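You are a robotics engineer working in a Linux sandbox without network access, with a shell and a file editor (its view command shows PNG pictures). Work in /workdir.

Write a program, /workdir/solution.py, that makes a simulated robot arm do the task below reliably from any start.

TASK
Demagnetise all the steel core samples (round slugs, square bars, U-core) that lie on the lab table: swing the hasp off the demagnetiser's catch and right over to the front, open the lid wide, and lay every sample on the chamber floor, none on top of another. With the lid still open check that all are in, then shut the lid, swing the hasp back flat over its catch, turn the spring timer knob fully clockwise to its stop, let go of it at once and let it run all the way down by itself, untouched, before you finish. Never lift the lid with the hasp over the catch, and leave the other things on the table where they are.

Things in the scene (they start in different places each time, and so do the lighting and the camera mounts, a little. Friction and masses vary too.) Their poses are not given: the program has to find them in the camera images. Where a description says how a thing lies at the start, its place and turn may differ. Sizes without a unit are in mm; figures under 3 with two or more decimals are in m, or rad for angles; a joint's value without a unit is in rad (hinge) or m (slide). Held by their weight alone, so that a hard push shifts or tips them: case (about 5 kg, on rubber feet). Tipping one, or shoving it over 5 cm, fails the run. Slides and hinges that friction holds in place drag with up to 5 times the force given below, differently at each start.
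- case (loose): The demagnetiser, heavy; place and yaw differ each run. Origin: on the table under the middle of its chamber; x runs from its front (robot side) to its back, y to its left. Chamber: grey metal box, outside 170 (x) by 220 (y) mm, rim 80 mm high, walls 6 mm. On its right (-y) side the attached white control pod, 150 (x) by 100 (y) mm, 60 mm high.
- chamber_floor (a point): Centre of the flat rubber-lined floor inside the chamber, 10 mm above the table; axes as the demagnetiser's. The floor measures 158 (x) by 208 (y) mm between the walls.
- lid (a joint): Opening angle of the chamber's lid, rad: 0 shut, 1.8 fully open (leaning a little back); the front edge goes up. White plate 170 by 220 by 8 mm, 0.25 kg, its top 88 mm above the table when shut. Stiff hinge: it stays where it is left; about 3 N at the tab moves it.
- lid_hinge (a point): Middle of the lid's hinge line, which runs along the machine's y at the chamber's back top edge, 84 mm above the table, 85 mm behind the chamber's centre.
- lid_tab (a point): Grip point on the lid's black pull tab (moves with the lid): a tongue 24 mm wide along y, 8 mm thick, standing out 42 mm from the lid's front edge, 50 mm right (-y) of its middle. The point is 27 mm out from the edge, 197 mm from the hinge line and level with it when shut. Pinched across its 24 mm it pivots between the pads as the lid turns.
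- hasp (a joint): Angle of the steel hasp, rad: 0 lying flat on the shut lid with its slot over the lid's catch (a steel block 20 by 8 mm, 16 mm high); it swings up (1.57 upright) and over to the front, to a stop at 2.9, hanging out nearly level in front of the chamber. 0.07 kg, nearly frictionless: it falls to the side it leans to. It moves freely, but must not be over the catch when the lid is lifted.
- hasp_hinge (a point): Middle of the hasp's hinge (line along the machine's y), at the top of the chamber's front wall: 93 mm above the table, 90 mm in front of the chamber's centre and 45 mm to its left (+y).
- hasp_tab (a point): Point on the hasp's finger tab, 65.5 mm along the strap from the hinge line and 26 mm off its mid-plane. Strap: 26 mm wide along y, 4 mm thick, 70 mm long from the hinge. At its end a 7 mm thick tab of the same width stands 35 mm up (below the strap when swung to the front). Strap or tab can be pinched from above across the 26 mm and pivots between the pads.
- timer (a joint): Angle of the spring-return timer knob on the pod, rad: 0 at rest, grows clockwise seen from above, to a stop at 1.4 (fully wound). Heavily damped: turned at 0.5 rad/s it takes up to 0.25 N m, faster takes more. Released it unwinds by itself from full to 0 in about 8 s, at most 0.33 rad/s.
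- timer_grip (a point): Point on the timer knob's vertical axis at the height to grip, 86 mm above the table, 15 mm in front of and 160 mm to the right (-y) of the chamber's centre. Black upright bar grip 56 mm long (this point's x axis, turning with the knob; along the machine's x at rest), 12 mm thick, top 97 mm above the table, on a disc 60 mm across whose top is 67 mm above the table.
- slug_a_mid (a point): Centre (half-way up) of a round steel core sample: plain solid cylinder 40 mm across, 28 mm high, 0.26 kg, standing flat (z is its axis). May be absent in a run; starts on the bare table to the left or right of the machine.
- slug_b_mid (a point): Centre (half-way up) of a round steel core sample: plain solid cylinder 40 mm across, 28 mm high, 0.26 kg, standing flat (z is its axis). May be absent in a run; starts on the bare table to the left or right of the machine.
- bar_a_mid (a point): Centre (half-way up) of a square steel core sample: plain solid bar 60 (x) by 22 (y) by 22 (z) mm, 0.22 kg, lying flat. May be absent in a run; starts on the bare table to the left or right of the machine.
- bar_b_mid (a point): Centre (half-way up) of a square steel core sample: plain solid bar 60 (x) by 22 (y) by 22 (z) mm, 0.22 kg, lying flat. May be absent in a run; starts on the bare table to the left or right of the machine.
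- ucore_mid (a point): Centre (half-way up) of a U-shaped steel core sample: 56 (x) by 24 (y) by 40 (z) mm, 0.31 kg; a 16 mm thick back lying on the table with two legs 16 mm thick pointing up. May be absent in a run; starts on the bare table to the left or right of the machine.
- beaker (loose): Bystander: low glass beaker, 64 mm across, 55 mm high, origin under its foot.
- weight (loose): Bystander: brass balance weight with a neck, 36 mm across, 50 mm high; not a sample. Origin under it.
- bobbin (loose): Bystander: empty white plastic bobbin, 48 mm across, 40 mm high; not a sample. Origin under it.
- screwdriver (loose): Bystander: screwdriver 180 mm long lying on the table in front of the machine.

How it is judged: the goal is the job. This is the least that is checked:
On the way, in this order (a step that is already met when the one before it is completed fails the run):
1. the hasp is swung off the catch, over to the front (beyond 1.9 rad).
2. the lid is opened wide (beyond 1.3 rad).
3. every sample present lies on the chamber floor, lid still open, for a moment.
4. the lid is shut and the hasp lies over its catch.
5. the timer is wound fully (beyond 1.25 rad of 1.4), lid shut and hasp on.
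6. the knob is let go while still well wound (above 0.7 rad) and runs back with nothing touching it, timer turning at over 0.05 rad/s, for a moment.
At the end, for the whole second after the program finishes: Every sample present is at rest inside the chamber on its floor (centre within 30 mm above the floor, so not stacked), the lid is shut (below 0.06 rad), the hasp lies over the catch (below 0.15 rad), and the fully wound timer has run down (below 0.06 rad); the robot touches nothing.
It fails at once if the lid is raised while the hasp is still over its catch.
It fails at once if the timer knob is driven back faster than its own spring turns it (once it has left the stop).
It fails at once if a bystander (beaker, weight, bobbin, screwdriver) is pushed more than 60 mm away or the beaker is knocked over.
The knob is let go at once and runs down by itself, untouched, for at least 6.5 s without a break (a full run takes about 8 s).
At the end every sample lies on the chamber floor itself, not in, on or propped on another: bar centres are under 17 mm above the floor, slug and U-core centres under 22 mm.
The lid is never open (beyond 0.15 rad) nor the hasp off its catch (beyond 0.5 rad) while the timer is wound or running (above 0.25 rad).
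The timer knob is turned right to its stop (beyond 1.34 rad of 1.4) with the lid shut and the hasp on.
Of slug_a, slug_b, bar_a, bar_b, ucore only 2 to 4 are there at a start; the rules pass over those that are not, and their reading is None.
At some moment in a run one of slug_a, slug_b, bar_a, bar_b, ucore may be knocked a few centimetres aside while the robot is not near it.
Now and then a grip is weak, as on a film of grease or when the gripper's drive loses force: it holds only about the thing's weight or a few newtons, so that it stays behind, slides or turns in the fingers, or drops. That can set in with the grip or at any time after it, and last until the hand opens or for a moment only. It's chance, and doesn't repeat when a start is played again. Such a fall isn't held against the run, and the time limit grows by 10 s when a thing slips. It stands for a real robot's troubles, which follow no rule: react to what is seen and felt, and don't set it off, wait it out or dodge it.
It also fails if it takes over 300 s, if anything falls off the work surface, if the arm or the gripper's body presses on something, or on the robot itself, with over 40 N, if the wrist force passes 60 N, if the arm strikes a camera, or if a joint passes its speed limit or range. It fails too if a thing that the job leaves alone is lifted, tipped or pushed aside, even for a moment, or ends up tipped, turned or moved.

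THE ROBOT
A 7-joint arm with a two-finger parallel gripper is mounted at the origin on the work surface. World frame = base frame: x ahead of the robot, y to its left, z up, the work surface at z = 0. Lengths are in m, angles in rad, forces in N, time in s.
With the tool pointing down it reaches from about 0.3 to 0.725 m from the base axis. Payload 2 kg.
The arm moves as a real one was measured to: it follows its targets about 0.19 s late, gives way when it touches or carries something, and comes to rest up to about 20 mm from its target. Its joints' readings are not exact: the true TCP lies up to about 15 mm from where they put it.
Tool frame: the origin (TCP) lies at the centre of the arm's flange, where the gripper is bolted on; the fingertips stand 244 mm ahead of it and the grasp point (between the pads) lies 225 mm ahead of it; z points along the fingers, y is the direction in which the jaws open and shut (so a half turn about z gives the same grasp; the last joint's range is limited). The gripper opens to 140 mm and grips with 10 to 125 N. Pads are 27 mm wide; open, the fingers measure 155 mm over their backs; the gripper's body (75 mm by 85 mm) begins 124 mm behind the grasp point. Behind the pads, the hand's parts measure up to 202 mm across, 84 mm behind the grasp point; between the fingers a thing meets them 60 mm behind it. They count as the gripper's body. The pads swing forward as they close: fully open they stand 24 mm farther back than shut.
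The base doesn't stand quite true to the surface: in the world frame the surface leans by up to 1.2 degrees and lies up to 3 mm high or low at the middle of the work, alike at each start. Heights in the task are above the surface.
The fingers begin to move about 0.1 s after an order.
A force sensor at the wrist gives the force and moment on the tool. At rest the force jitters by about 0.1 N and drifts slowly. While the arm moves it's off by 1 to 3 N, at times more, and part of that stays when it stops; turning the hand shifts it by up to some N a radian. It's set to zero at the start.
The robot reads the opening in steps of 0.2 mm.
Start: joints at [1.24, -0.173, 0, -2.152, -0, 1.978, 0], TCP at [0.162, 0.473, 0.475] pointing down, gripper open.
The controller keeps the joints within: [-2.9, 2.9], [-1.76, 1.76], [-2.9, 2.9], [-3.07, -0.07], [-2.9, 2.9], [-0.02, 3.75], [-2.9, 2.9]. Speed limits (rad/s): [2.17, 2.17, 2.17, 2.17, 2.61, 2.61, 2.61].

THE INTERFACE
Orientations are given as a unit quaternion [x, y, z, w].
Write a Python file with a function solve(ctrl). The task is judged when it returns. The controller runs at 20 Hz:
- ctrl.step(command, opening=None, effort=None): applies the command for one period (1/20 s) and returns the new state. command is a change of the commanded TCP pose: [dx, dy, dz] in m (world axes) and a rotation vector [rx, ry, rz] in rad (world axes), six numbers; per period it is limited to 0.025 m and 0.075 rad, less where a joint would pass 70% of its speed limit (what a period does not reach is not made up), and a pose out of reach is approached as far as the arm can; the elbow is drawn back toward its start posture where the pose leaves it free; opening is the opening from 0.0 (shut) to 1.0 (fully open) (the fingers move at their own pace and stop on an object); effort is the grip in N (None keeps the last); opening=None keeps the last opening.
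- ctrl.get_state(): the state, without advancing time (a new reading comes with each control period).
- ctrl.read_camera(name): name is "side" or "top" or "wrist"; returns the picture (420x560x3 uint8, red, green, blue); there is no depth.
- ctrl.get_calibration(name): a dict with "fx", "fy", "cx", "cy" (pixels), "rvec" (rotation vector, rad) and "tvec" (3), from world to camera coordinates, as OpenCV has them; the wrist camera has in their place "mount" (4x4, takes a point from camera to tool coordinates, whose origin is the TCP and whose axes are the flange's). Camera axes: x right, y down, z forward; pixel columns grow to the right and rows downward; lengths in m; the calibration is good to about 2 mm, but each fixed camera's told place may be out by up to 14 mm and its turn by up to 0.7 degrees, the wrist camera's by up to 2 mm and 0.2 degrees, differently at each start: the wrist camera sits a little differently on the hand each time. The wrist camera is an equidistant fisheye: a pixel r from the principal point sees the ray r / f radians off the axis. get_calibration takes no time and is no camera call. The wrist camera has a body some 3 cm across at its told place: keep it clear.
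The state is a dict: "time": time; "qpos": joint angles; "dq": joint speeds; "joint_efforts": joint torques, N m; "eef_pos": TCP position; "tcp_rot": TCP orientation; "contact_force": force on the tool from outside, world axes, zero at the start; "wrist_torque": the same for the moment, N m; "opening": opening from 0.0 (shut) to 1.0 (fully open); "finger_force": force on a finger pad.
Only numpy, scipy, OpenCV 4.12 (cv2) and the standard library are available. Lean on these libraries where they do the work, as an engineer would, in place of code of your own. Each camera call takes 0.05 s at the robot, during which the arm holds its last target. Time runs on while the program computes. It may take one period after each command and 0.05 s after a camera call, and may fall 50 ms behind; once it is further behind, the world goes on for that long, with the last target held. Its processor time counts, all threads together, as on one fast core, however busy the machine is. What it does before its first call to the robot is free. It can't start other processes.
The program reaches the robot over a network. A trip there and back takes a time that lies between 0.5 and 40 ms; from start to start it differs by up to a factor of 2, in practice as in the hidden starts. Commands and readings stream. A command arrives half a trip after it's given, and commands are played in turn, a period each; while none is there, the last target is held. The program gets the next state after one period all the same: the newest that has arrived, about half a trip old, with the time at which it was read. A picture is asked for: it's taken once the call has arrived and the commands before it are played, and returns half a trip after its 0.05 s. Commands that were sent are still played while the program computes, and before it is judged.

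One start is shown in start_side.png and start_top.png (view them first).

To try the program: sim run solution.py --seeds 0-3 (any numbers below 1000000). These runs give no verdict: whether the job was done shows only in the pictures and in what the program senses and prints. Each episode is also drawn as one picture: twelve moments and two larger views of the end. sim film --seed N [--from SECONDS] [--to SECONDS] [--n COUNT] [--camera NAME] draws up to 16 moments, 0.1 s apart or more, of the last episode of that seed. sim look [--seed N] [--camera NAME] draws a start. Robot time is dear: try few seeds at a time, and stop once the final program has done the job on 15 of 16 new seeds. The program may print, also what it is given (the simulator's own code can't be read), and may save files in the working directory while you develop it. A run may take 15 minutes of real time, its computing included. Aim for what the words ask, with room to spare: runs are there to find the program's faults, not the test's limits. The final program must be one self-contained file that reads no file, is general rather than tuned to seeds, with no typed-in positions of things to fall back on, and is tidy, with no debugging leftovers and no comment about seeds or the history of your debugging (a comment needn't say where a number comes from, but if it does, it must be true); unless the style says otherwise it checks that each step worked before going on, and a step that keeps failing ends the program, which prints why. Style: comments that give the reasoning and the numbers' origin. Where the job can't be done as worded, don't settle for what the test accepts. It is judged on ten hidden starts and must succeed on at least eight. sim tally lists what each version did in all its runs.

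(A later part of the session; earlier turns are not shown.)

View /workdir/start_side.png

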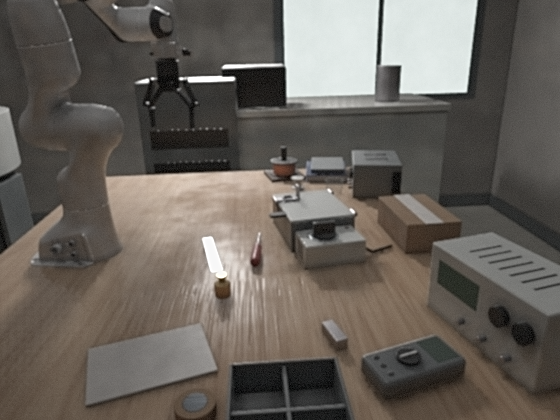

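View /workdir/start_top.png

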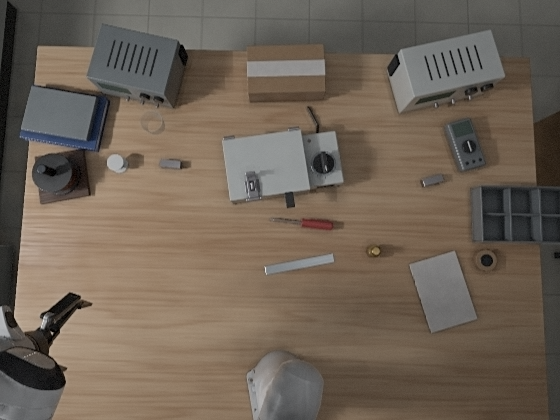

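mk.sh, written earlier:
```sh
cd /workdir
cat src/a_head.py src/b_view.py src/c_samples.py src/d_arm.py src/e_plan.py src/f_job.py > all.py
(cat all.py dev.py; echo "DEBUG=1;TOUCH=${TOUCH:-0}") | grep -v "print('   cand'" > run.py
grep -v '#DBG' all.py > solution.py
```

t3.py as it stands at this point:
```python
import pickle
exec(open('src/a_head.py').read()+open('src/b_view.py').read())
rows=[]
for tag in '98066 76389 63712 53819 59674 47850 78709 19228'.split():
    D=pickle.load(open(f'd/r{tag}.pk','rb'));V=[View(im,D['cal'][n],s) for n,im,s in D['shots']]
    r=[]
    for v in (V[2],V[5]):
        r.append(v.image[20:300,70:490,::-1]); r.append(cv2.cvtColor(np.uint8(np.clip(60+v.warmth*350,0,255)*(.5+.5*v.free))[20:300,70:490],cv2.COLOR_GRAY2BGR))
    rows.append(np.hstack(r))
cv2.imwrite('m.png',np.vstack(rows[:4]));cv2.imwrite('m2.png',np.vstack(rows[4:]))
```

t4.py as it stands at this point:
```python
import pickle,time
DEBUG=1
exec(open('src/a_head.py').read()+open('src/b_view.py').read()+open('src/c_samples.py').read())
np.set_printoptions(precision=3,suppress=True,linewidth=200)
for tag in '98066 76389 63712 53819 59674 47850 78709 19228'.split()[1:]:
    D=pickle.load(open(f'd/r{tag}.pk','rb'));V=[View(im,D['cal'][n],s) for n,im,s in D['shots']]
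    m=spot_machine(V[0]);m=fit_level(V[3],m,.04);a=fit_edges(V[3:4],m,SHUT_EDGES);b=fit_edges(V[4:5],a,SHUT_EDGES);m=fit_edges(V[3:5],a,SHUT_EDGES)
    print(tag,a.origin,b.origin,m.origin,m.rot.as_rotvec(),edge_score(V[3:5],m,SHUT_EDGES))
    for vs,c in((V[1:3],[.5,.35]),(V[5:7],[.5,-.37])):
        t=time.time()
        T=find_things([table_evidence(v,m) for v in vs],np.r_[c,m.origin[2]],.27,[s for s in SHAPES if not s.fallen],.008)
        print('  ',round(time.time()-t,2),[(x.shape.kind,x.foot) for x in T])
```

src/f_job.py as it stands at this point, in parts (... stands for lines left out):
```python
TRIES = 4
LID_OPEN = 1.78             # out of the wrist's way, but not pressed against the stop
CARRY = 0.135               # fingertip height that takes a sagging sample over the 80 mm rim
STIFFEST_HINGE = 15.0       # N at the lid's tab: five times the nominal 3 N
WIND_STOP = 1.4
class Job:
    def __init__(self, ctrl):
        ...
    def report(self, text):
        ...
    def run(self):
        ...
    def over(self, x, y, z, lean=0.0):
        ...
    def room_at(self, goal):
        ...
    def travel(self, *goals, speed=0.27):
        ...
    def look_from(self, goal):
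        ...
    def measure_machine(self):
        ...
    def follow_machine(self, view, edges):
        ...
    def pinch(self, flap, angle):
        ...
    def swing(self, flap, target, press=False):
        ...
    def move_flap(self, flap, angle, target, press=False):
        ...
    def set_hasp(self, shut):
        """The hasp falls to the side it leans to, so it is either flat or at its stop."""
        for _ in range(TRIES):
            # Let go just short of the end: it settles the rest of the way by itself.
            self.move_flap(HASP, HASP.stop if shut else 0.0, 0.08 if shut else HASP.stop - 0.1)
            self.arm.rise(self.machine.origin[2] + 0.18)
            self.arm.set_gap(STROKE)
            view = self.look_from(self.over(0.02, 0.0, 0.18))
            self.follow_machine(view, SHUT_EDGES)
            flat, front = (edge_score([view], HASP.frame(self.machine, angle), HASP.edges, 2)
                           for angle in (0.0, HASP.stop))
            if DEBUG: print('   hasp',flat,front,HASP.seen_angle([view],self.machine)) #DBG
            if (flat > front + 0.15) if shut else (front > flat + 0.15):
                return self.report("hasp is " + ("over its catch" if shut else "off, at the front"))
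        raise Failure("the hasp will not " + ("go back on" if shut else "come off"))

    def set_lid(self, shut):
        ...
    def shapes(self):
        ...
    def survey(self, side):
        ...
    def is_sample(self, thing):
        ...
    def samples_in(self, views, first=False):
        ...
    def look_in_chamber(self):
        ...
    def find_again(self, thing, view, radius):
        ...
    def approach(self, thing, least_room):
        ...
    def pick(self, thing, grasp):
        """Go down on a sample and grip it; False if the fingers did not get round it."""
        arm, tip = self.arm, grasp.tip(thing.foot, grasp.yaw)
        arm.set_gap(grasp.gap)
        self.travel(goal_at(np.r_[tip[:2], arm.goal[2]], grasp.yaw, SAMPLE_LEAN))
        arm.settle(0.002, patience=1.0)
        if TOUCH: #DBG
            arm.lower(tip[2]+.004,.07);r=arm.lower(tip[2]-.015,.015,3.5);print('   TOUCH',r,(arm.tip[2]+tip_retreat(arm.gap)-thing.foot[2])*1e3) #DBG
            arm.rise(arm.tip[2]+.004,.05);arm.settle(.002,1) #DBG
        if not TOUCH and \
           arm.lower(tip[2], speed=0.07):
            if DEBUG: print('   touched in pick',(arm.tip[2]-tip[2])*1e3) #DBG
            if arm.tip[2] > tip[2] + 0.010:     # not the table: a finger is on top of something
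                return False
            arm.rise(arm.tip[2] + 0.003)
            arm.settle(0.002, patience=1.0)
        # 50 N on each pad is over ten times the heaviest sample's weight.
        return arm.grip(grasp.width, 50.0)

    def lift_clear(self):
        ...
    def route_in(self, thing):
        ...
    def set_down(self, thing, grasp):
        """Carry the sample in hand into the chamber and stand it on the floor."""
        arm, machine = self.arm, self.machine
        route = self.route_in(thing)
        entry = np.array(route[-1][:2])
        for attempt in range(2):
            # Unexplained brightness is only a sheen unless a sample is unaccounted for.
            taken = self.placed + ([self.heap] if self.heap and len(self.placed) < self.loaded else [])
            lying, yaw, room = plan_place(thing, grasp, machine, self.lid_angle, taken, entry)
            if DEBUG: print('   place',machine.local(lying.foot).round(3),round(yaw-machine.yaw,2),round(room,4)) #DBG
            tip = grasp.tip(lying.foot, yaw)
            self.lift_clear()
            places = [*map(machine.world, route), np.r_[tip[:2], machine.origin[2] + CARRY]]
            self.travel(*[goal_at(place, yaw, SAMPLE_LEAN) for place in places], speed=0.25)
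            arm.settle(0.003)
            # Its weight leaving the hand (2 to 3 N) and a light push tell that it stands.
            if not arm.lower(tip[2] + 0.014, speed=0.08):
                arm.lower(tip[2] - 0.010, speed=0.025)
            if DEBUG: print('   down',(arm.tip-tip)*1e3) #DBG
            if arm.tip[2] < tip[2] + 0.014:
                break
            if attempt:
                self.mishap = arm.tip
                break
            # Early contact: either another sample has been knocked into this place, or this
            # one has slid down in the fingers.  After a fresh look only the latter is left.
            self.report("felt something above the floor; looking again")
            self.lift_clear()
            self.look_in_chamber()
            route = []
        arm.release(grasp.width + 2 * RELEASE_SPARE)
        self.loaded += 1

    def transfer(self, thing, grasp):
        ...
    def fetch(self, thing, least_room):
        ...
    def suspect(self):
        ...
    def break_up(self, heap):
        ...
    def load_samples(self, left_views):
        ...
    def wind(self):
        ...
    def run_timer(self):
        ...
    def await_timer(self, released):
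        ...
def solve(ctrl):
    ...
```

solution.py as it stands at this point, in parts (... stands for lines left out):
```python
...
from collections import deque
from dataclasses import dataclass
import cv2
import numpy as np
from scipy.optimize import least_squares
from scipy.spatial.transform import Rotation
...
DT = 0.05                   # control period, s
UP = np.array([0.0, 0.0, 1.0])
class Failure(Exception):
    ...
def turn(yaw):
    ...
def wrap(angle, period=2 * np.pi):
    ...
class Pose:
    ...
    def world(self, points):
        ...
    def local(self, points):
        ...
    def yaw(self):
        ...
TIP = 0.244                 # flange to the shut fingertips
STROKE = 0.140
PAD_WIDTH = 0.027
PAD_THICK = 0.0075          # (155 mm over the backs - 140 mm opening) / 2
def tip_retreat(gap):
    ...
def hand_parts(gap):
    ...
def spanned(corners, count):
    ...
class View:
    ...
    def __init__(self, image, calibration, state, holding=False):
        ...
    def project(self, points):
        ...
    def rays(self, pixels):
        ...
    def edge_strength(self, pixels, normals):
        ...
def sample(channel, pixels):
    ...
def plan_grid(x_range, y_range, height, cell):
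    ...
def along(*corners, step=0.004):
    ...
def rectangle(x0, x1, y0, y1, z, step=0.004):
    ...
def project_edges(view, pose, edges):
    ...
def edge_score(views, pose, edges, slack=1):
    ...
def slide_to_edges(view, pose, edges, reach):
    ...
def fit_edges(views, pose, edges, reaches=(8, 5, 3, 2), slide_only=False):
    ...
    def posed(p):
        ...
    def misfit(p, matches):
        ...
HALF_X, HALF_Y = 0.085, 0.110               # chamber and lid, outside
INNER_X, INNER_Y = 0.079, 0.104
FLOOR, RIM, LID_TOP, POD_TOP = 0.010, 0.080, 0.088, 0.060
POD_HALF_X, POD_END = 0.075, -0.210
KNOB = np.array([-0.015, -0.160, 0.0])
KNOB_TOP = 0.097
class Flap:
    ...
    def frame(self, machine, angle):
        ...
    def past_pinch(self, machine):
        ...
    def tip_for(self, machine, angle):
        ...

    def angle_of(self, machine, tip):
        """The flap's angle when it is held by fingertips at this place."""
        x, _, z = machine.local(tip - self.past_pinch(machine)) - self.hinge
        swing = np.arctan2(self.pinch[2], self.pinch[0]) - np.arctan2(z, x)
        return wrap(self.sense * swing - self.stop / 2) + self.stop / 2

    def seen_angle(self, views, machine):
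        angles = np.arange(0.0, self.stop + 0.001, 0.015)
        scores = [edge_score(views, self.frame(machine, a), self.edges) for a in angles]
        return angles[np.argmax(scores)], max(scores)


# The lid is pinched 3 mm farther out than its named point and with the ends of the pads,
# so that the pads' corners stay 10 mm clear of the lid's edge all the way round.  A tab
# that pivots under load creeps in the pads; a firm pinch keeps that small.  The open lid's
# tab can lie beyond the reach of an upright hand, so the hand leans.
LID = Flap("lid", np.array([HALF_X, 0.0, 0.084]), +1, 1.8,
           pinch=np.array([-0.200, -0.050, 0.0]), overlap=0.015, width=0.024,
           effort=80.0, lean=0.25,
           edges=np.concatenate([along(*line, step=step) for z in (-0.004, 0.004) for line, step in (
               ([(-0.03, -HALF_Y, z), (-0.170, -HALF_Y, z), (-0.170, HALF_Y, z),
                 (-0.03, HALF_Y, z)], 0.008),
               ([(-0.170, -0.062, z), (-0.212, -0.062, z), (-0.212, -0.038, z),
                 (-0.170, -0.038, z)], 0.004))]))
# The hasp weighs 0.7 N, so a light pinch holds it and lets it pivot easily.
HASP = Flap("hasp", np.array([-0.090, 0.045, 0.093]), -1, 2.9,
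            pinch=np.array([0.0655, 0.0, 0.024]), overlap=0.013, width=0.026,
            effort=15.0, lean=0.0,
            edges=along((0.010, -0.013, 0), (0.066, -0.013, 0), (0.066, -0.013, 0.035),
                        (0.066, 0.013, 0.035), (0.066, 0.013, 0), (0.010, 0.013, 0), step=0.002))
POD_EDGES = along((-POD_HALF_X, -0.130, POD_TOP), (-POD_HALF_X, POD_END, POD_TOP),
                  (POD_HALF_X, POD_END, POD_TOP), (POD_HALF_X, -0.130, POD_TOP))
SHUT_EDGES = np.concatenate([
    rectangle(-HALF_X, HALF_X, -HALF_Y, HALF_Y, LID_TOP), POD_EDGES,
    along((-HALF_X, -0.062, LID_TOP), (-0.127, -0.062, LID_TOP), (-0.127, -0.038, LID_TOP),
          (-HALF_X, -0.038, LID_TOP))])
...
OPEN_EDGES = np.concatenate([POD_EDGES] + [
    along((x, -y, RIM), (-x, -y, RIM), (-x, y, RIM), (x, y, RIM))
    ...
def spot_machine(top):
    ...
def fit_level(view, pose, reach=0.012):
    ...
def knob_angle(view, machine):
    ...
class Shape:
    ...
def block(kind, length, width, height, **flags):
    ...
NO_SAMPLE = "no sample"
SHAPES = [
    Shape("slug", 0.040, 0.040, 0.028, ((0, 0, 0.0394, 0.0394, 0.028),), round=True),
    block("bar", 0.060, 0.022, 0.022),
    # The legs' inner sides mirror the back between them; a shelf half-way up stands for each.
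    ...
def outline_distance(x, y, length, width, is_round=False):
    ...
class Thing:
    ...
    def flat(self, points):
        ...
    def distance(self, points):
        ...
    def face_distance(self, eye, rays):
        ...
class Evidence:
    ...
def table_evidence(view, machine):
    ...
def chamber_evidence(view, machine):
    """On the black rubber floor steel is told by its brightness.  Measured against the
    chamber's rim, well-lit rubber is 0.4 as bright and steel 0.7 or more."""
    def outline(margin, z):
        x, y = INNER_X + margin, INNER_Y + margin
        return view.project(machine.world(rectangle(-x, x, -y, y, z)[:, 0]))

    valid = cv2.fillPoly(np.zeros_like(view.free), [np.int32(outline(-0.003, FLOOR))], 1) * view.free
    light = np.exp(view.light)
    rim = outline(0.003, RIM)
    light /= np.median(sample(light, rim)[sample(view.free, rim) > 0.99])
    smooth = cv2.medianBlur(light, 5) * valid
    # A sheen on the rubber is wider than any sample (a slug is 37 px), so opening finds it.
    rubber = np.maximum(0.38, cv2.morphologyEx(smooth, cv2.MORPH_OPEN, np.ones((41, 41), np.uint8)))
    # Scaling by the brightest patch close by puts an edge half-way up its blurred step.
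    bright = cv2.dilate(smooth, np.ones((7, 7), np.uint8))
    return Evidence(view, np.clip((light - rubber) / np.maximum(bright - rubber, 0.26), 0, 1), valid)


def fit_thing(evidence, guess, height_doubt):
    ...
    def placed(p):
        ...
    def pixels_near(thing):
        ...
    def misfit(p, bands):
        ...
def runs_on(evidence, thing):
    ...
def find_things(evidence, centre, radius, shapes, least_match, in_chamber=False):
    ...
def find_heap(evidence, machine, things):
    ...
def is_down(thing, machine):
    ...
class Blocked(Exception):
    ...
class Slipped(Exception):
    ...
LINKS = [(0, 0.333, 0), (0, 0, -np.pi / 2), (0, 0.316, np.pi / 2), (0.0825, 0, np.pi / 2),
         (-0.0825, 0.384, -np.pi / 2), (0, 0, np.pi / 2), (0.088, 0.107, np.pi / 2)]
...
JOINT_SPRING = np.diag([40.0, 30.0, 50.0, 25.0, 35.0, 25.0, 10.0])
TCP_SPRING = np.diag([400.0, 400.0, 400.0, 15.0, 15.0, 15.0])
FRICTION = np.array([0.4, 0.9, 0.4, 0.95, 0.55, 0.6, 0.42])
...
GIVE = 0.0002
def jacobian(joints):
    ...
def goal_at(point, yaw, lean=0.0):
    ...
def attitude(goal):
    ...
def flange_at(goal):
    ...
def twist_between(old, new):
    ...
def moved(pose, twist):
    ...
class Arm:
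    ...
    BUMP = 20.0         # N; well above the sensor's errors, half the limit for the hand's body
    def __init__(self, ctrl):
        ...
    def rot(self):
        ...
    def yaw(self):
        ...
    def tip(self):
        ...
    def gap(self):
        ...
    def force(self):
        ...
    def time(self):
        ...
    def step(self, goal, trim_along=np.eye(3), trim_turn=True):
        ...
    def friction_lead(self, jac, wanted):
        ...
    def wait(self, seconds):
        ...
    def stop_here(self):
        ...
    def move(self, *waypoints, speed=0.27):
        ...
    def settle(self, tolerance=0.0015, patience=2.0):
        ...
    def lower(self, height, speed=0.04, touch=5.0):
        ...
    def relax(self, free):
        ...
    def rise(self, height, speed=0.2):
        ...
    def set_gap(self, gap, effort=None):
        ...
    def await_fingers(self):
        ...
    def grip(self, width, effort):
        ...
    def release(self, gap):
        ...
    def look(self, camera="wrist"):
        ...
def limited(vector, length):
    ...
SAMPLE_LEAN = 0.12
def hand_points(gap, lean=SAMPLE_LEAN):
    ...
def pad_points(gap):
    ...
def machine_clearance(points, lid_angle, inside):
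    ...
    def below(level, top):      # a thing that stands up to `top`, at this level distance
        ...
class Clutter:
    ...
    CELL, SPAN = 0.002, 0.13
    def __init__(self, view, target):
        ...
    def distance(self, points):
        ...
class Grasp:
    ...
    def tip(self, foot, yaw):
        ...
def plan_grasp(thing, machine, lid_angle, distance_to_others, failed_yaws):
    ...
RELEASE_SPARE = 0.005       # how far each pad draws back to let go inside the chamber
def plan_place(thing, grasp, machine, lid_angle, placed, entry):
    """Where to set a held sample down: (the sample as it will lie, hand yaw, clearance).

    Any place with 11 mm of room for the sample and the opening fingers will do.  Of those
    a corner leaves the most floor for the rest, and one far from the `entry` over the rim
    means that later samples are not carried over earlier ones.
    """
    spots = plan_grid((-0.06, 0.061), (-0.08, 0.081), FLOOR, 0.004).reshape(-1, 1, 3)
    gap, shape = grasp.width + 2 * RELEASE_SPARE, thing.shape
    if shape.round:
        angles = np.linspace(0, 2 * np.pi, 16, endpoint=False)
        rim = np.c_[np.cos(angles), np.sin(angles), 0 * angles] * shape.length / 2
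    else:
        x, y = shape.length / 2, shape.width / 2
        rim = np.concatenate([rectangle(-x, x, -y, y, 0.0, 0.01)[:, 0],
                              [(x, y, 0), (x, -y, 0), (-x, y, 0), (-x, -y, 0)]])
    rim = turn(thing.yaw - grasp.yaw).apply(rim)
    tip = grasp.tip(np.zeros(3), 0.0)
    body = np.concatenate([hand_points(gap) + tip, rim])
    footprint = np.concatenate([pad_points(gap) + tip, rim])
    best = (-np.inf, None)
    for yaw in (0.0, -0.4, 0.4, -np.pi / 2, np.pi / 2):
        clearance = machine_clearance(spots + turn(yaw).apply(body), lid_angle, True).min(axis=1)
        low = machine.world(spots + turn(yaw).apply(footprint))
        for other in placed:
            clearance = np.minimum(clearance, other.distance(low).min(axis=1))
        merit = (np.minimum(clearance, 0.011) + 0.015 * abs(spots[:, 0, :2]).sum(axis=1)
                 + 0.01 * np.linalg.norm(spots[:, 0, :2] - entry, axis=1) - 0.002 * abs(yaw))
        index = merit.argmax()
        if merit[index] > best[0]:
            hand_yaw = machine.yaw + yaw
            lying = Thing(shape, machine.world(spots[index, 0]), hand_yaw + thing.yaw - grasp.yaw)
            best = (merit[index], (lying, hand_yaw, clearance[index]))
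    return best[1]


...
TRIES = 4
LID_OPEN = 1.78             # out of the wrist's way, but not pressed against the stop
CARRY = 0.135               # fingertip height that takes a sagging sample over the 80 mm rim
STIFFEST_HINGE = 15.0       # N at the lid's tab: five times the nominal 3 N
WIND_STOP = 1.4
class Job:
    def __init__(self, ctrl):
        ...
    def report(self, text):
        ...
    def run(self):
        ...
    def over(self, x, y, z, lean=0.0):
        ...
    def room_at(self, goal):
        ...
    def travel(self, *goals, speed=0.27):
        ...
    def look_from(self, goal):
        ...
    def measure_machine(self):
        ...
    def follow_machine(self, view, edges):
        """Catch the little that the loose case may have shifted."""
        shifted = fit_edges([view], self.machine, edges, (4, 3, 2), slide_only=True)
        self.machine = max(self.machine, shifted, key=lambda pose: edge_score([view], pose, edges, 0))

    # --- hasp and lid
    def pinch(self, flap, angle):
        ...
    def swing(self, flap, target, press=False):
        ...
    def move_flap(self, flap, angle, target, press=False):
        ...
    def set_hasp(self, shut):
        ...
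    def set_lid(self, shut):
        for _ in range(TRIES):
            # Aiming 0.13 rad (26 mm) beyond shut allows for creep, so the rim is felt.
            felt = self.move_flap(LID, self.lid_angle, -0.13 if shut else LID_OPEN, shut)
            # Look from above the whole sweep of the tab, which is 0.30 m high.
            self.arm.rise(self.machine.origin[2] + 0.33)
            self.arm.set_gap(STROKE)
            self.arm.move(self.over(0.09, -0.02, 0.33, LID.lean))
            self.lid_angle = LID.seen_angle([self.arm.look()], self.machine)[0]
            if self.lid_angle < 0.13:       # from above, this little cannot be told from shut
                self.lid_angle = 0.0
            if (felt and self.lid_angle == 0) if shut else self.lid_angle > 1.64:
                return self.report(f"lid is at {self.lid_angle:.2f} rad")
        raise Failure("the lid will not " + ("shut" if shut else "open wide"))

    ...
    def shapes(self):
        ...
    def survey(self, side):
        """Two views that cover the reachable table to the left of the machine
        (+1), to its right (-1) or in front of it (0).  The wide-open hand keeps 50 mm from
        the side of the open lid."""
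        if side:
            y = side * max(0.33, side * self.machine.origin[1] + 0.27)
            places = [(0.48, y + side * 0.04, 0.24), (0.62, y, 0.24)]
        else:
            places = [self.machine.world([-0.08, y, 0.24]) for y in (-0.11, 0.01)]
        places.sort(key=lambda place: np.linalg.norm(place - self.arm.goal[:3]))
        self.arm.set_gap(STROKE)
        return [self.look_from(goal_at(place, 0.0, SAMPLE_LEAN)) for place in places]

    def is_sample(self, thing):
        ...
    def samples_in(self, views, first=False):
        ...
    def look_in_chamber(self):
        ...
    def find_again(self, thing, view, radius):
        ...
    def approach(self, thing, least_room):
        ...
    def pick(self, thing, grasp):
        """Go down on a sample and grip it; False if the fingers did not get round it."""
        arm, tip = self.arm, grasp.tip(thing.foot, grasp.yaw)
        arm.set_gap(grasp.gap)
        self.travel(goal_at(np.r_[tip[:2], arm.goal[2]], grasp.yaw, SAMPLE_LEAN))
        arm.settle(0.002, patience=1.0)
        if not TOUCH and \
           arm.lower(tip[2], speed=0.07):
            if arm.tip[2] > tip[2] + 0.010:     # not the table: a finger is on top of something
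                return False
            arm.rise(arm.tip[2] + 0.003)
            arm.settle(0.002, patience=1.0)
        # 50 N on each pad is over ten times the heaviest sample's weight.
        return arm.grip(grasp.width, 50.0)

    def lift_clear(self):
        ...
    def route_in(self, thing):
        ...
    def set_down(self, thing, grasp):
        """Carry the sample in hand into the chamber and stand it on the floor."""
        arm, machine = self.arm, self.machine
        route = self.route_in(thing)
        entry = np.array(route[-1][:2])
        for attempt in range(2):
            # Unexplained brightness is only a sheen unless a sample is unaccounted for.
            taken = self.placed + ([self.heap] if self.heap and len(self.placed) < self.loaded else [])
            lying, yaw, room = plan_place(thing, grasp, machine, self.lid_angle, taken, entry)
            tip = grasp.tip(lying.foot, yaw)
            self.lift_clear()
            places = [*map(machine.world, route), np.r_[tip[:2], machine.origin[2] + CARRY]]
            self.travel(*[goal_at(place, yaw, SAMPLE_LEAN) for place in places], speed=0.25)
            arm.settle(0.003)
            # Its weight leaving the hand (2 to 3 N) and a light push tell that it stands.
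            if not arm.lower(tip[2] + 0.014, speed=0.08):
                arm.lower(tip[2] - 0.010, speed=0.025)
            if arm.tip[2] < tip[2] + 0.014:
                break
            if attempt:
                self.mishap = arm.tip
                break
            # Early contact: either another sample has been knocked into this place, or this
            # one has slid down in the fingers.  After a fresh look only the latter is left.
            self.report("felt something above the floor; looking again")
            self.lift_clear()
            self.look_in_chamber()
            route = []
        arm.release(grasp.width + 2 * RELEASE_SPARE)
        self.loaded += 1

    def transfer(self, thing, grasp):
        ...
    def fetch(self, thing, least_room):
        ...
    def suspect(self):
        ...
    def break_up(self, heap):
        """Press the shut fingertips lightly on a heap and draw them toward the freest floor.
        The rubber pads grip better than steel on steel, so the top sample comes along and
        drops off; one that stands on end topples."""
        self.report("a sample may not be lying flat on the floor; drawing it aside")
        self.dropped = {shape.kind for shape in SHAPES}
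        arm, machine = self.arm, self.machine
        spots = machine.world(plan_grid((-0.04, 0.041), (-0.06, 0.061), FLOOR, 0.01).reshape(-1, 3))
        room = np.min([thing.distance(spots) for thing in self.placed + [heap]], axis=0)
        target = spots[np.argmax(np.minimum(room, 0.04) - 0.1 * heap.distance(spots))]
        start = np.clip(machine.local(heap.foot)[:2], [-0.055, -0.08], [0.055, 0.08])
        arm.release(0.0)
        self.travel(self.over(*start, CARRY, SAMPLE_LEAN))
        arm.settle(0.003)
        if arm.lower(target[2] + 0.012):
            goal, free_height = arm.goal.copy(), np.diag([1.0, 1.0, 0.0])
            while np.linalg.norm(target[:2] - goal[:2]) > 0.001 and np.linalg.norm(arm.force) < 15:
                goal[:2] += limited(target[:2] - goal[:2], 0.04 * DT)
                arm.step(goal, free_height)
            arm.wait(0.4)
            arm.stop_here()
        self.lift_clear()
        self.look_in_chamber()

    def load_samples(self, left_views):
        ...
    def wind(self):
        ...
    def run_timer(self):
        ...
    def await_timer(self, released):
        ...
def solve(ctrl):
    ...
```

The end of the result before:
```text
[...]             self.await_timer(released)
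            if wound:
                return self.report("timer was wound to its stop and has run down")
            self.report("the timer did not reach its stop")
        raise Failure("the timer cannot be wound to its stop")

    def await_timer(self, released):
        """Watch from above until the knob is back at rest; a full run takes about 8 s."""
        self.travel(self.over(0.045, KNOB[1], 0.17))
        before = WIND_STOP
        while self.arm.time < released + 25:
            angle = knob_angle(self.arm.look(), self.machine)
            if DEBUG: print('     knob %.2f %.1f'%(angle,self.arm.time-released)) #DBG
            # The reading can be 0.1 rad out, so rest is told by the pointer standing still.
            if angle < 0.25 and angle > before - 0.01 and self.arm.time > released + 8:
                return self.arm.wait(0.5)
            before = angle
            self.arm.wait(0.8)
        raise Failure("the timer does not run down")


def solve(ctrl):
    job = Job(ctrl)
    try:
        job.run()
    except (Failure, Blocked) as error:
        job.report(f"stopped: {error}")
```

```bash
cd /workdir && cp -r src src_bak && python3 - <<'E'
import re
def sub(f,a,b):
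    s=open(f).read(); assert s.count(a)==1,(f,a,s.count(a)); open(f,'w').write(s.replace(a,b))
J='src/f_job.py';V='src/b_view.py';C='src/c_samples.py';P='src/e_plan.py'
s=open(J).read()
i=s.index("        if TOUCH: #DBG"); j=s.index("           arm.lower(tip[2], speed=0.07):")
s=s[:i]+"        if arm.lower(tip[2], speed=0.07):"+s[j+len("           arm.lower(tip[2], speed=0.07):"):]
open(J,'w').write(s)
sub(J,"""        self.machine = max(self.machine, shifted, key=lambda pose: edge_score([view], pose, edges, 0))
""","""        self.machine = max(self.machine, shifted,
                           key=lambda pose: edge_score([view], pose, edges, slack=0))
""")
sub(J,"""            taken = self.placed + ([self.heap] if self.heap and len(self.placed) < self.loaded else [])
            lying, yaw, room = plan_place(""","""            taken = list(self.placed)
            if self.heap and len(self.placed) < self.loaded:
                taken.append(self.heap)
            lying, yaw = plan_place(""")
sub(J,",round(room,4)) #DBG",") #DBG")
sub(J,'''        """Two views that cover the reachable table to the left of the machine
        (+1), to its right (-1) or in front of it (0).  The wide-open hand keeps 50 mm from
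        the side of the open lid."""''','''        """Two views that cover the reachable table to the left of the machine (+1), to its
        right (-1) or in front of it (0).  The wide-open hand keeps 50 mm from the side of
        the open lid."""''')
sub(J,"LID.seen_angle([self.arm.look()], self.machine)[0]","LID.seen_angle(self.arm.look(), self.machine)")
sub(J,",HASP.seen_angle([view],self.machine))",")")
sub(J,"""so the top sample comes along and
        drops off; one that stands on end topples.\"\"\"""","""so the top sample comes along and
        drops off.\"\"\"""")
sub(V,"""    def seen_angle(self, views, machine):
        angles = np.arange(0.0, self.stop + 0.001, 0.015)
        scores = [edge_score(views, self.frame(machine, a), self.edges) for a in angles]
        return angles[np.argmax(scores)], max(scores)""","""    def seen_angle(self, view, machine):
        \"\"\"The angle at which the flap's outline fits the picture best.\"\"\"
        return max(np.arange(0.0, self.stop + 0.001, 0.015),
                   key=lambda angle: edge_score([view], self.frame(machine, angle), self.edges))""")
sub(V,"""           edges=np.concatenate([along(*line, step=step) for z in (-0.004, 0.004) for line, step in (
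               ([(-0.03, -HALF_Y, z), (-0.170, -HALF_Y, z), (-0.170, HALF_Y, z),
                 (-0.03, HALF_Y, z)], 0.008),
               ([(-0.170, -0.062, z), (-0.212, -0.062, z), (-0.212, -0.038, z),
                 (-0.170, -0.038, z)], 0.004))]))
""","""           edges=np.concatenate([lid_outline(-0.004), lid_outline(0.004)]))
""")
sub(V,"""# The lid is pinched 3 mm""","""def lid_outline(z):
    \"\"\"Edges of the plate and, more densely, of the tab on one face of the lid.\"\"\"
    plate = [(-0.03, -HALF_Y, z), (-0.170, -HALF_Y, z), (-0.170, HALF_Y, z), (-0.03, HALF_Y, z)]
    tab = [(-0.170, -0.062, z), (-0.212, -0.062, z), (-0.212, -0.038, z), (-0.170, -0.038, z)]
    return np.concatenate([along(*plate, step=0.008), along(*tab)])


# The lid is pinched 3 mm""")
sub(C,"""    valid = cv2.fillPoly(np.zeros_like(view.free), [np.int32(outline(-0.003, FLOOR))], 1) * view.free
""","""    floor = cv2.fillPoly(np.zeros_like(view.free), [np.int32(outline(-0.003, FLOOR))], 1)
    valid = floor * view.free
""")
sub(C,"""    return Evidence(view, np.clip((light - rubber) / np.maximum(bright - rubber, 0.26), 0, 1), valid)
""","""    steel = np.clip((light - rubber) / np.maximum(bright - rubber, 0.26), 0, 1)
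    return Evidence(view, steel, valid)
""")
sub(P,"(the sample as it will lie, hand yaw, clearance).","(the sample as it will lie, hand yaw).")
sub(P,"(lying, hand_yaw, clearance[index]))","(lying, hand_yaw))")
E
bash mk.sh; awk 'length>100{print FILENAME": "FNR}' solution.py; python3 -m pyflakes solution.py 2>&1 | head; python3 -c "import solution"; grep -n "DEBUG\|TOUCH\|seed" solution.py; sim run solution.py --seeds 200-203
```

```text
seed 200: ran (134.27 s, 2.38 s of it while the program computed)
  peaks (forces smoothed over 0.04 s; joint_speed as a share of its limit): {'wrist_N': 19.54, 'joint_speed': 0.55}
  printed:
      7.8 s  machine at [0.584 0.147 0.007], yaw -0.13
     17.7 s  hasp is off, at the front
     29.6 s  lid is at 1.69 rad
     56.8 s  set down a bar
     73.7 s  set down a slug
     89.4 s  the table is clear and all 2 samples are in
    103.5 s  lid is at 0.00 rad
    114.2 s  hasp is over its catch
    132.9 s  timer was wound to its stop and has run down
seed 201: ran (144.02 s, 3.48 s of it while the program computed)
  peaks (forces smoothed over 0.04 s; joint_speed as a share of its limit): {'wrist_N': 16.47, 'joint_speed': 0.53}
  printed:
      7.8 s  machine at [0.57  0.049 0.006], yaw 0.01
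     18.3 s  hasp is off, at the front
     30.5 s  lid is at 1.71 rad
     52.5 s  set down a bar
     83.7 s  set down a bar
     98.8 s  the table is clear and all 2 samples are in
    112.4 s  lid is at 0.00 rad
    124.0 s  hasp is over its catch
    142.7 s  timer was wound to its stop and has run down
seed 202: ran (167.88 s, 4.18 s of it while the program computed)
  peaks (forces smoothed over 0.04 s; joint_speed as a share of its limit): {'wrist_N': 16.43, 'joint_speed': 0.55}
  printed:
      7.9 s  machine at [0.595 0.049 0.006], yaw 0.05
     17.8 s  hasp is off, at the front
     30.0 s  lid is at 1.71 rad
     52.2 s  set down a slug
     70.9 s  set down a slug
     89.5 s  set down a bar
    106.6 s  set down a U-core
    122.5 s  the table is clear and all 4 samples are in
    136.5 s  lid is at 0.00 rad
    147.7 s  hasp is over its catch
    166.6 s  timer was wound to its stop and has run down
seed 203: ran (131.98 s, 2.8 s of it while the program computed)
  peaks (forces smoothed over 0.04 s; joint_speed as a share of its limit): {'wrist_N': 17.94, 'joint_speed': 0.6}
  printed:
      8.0 s  machine at [ 0.58  -0.016  0.005], yaw -0.12
     18.5 s  hasp is off, at the front
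     30.7 s  lid is at 1.71 rad
     52.5 s  set down a slug
     70.9 s  set down a slug
     86.4 s  the table is clear and all 2 samples are in
    100.5 s  lid is at 0.00 rad
    112.0 s  hasp is over its catch
    130.7 s  timer was wound to its stop and has run down
seed 200 drawn, picture: /workdir/pics/film_38_200.png
seed 201 drawn, picture: /workdir/pics/film_38_201.png
seed 202 drawn, picture: /workdir/pics/film_38_202.png
seed 203 drawn, picture: /workdir/pics/film_38_203.png
4 run
```

View /workdir/pics/film_38_200.png

View /workdir/pics/film_38_201.png

View /workdir/pics/film_38_202.png

View /workdir/pics/film_38_203.png

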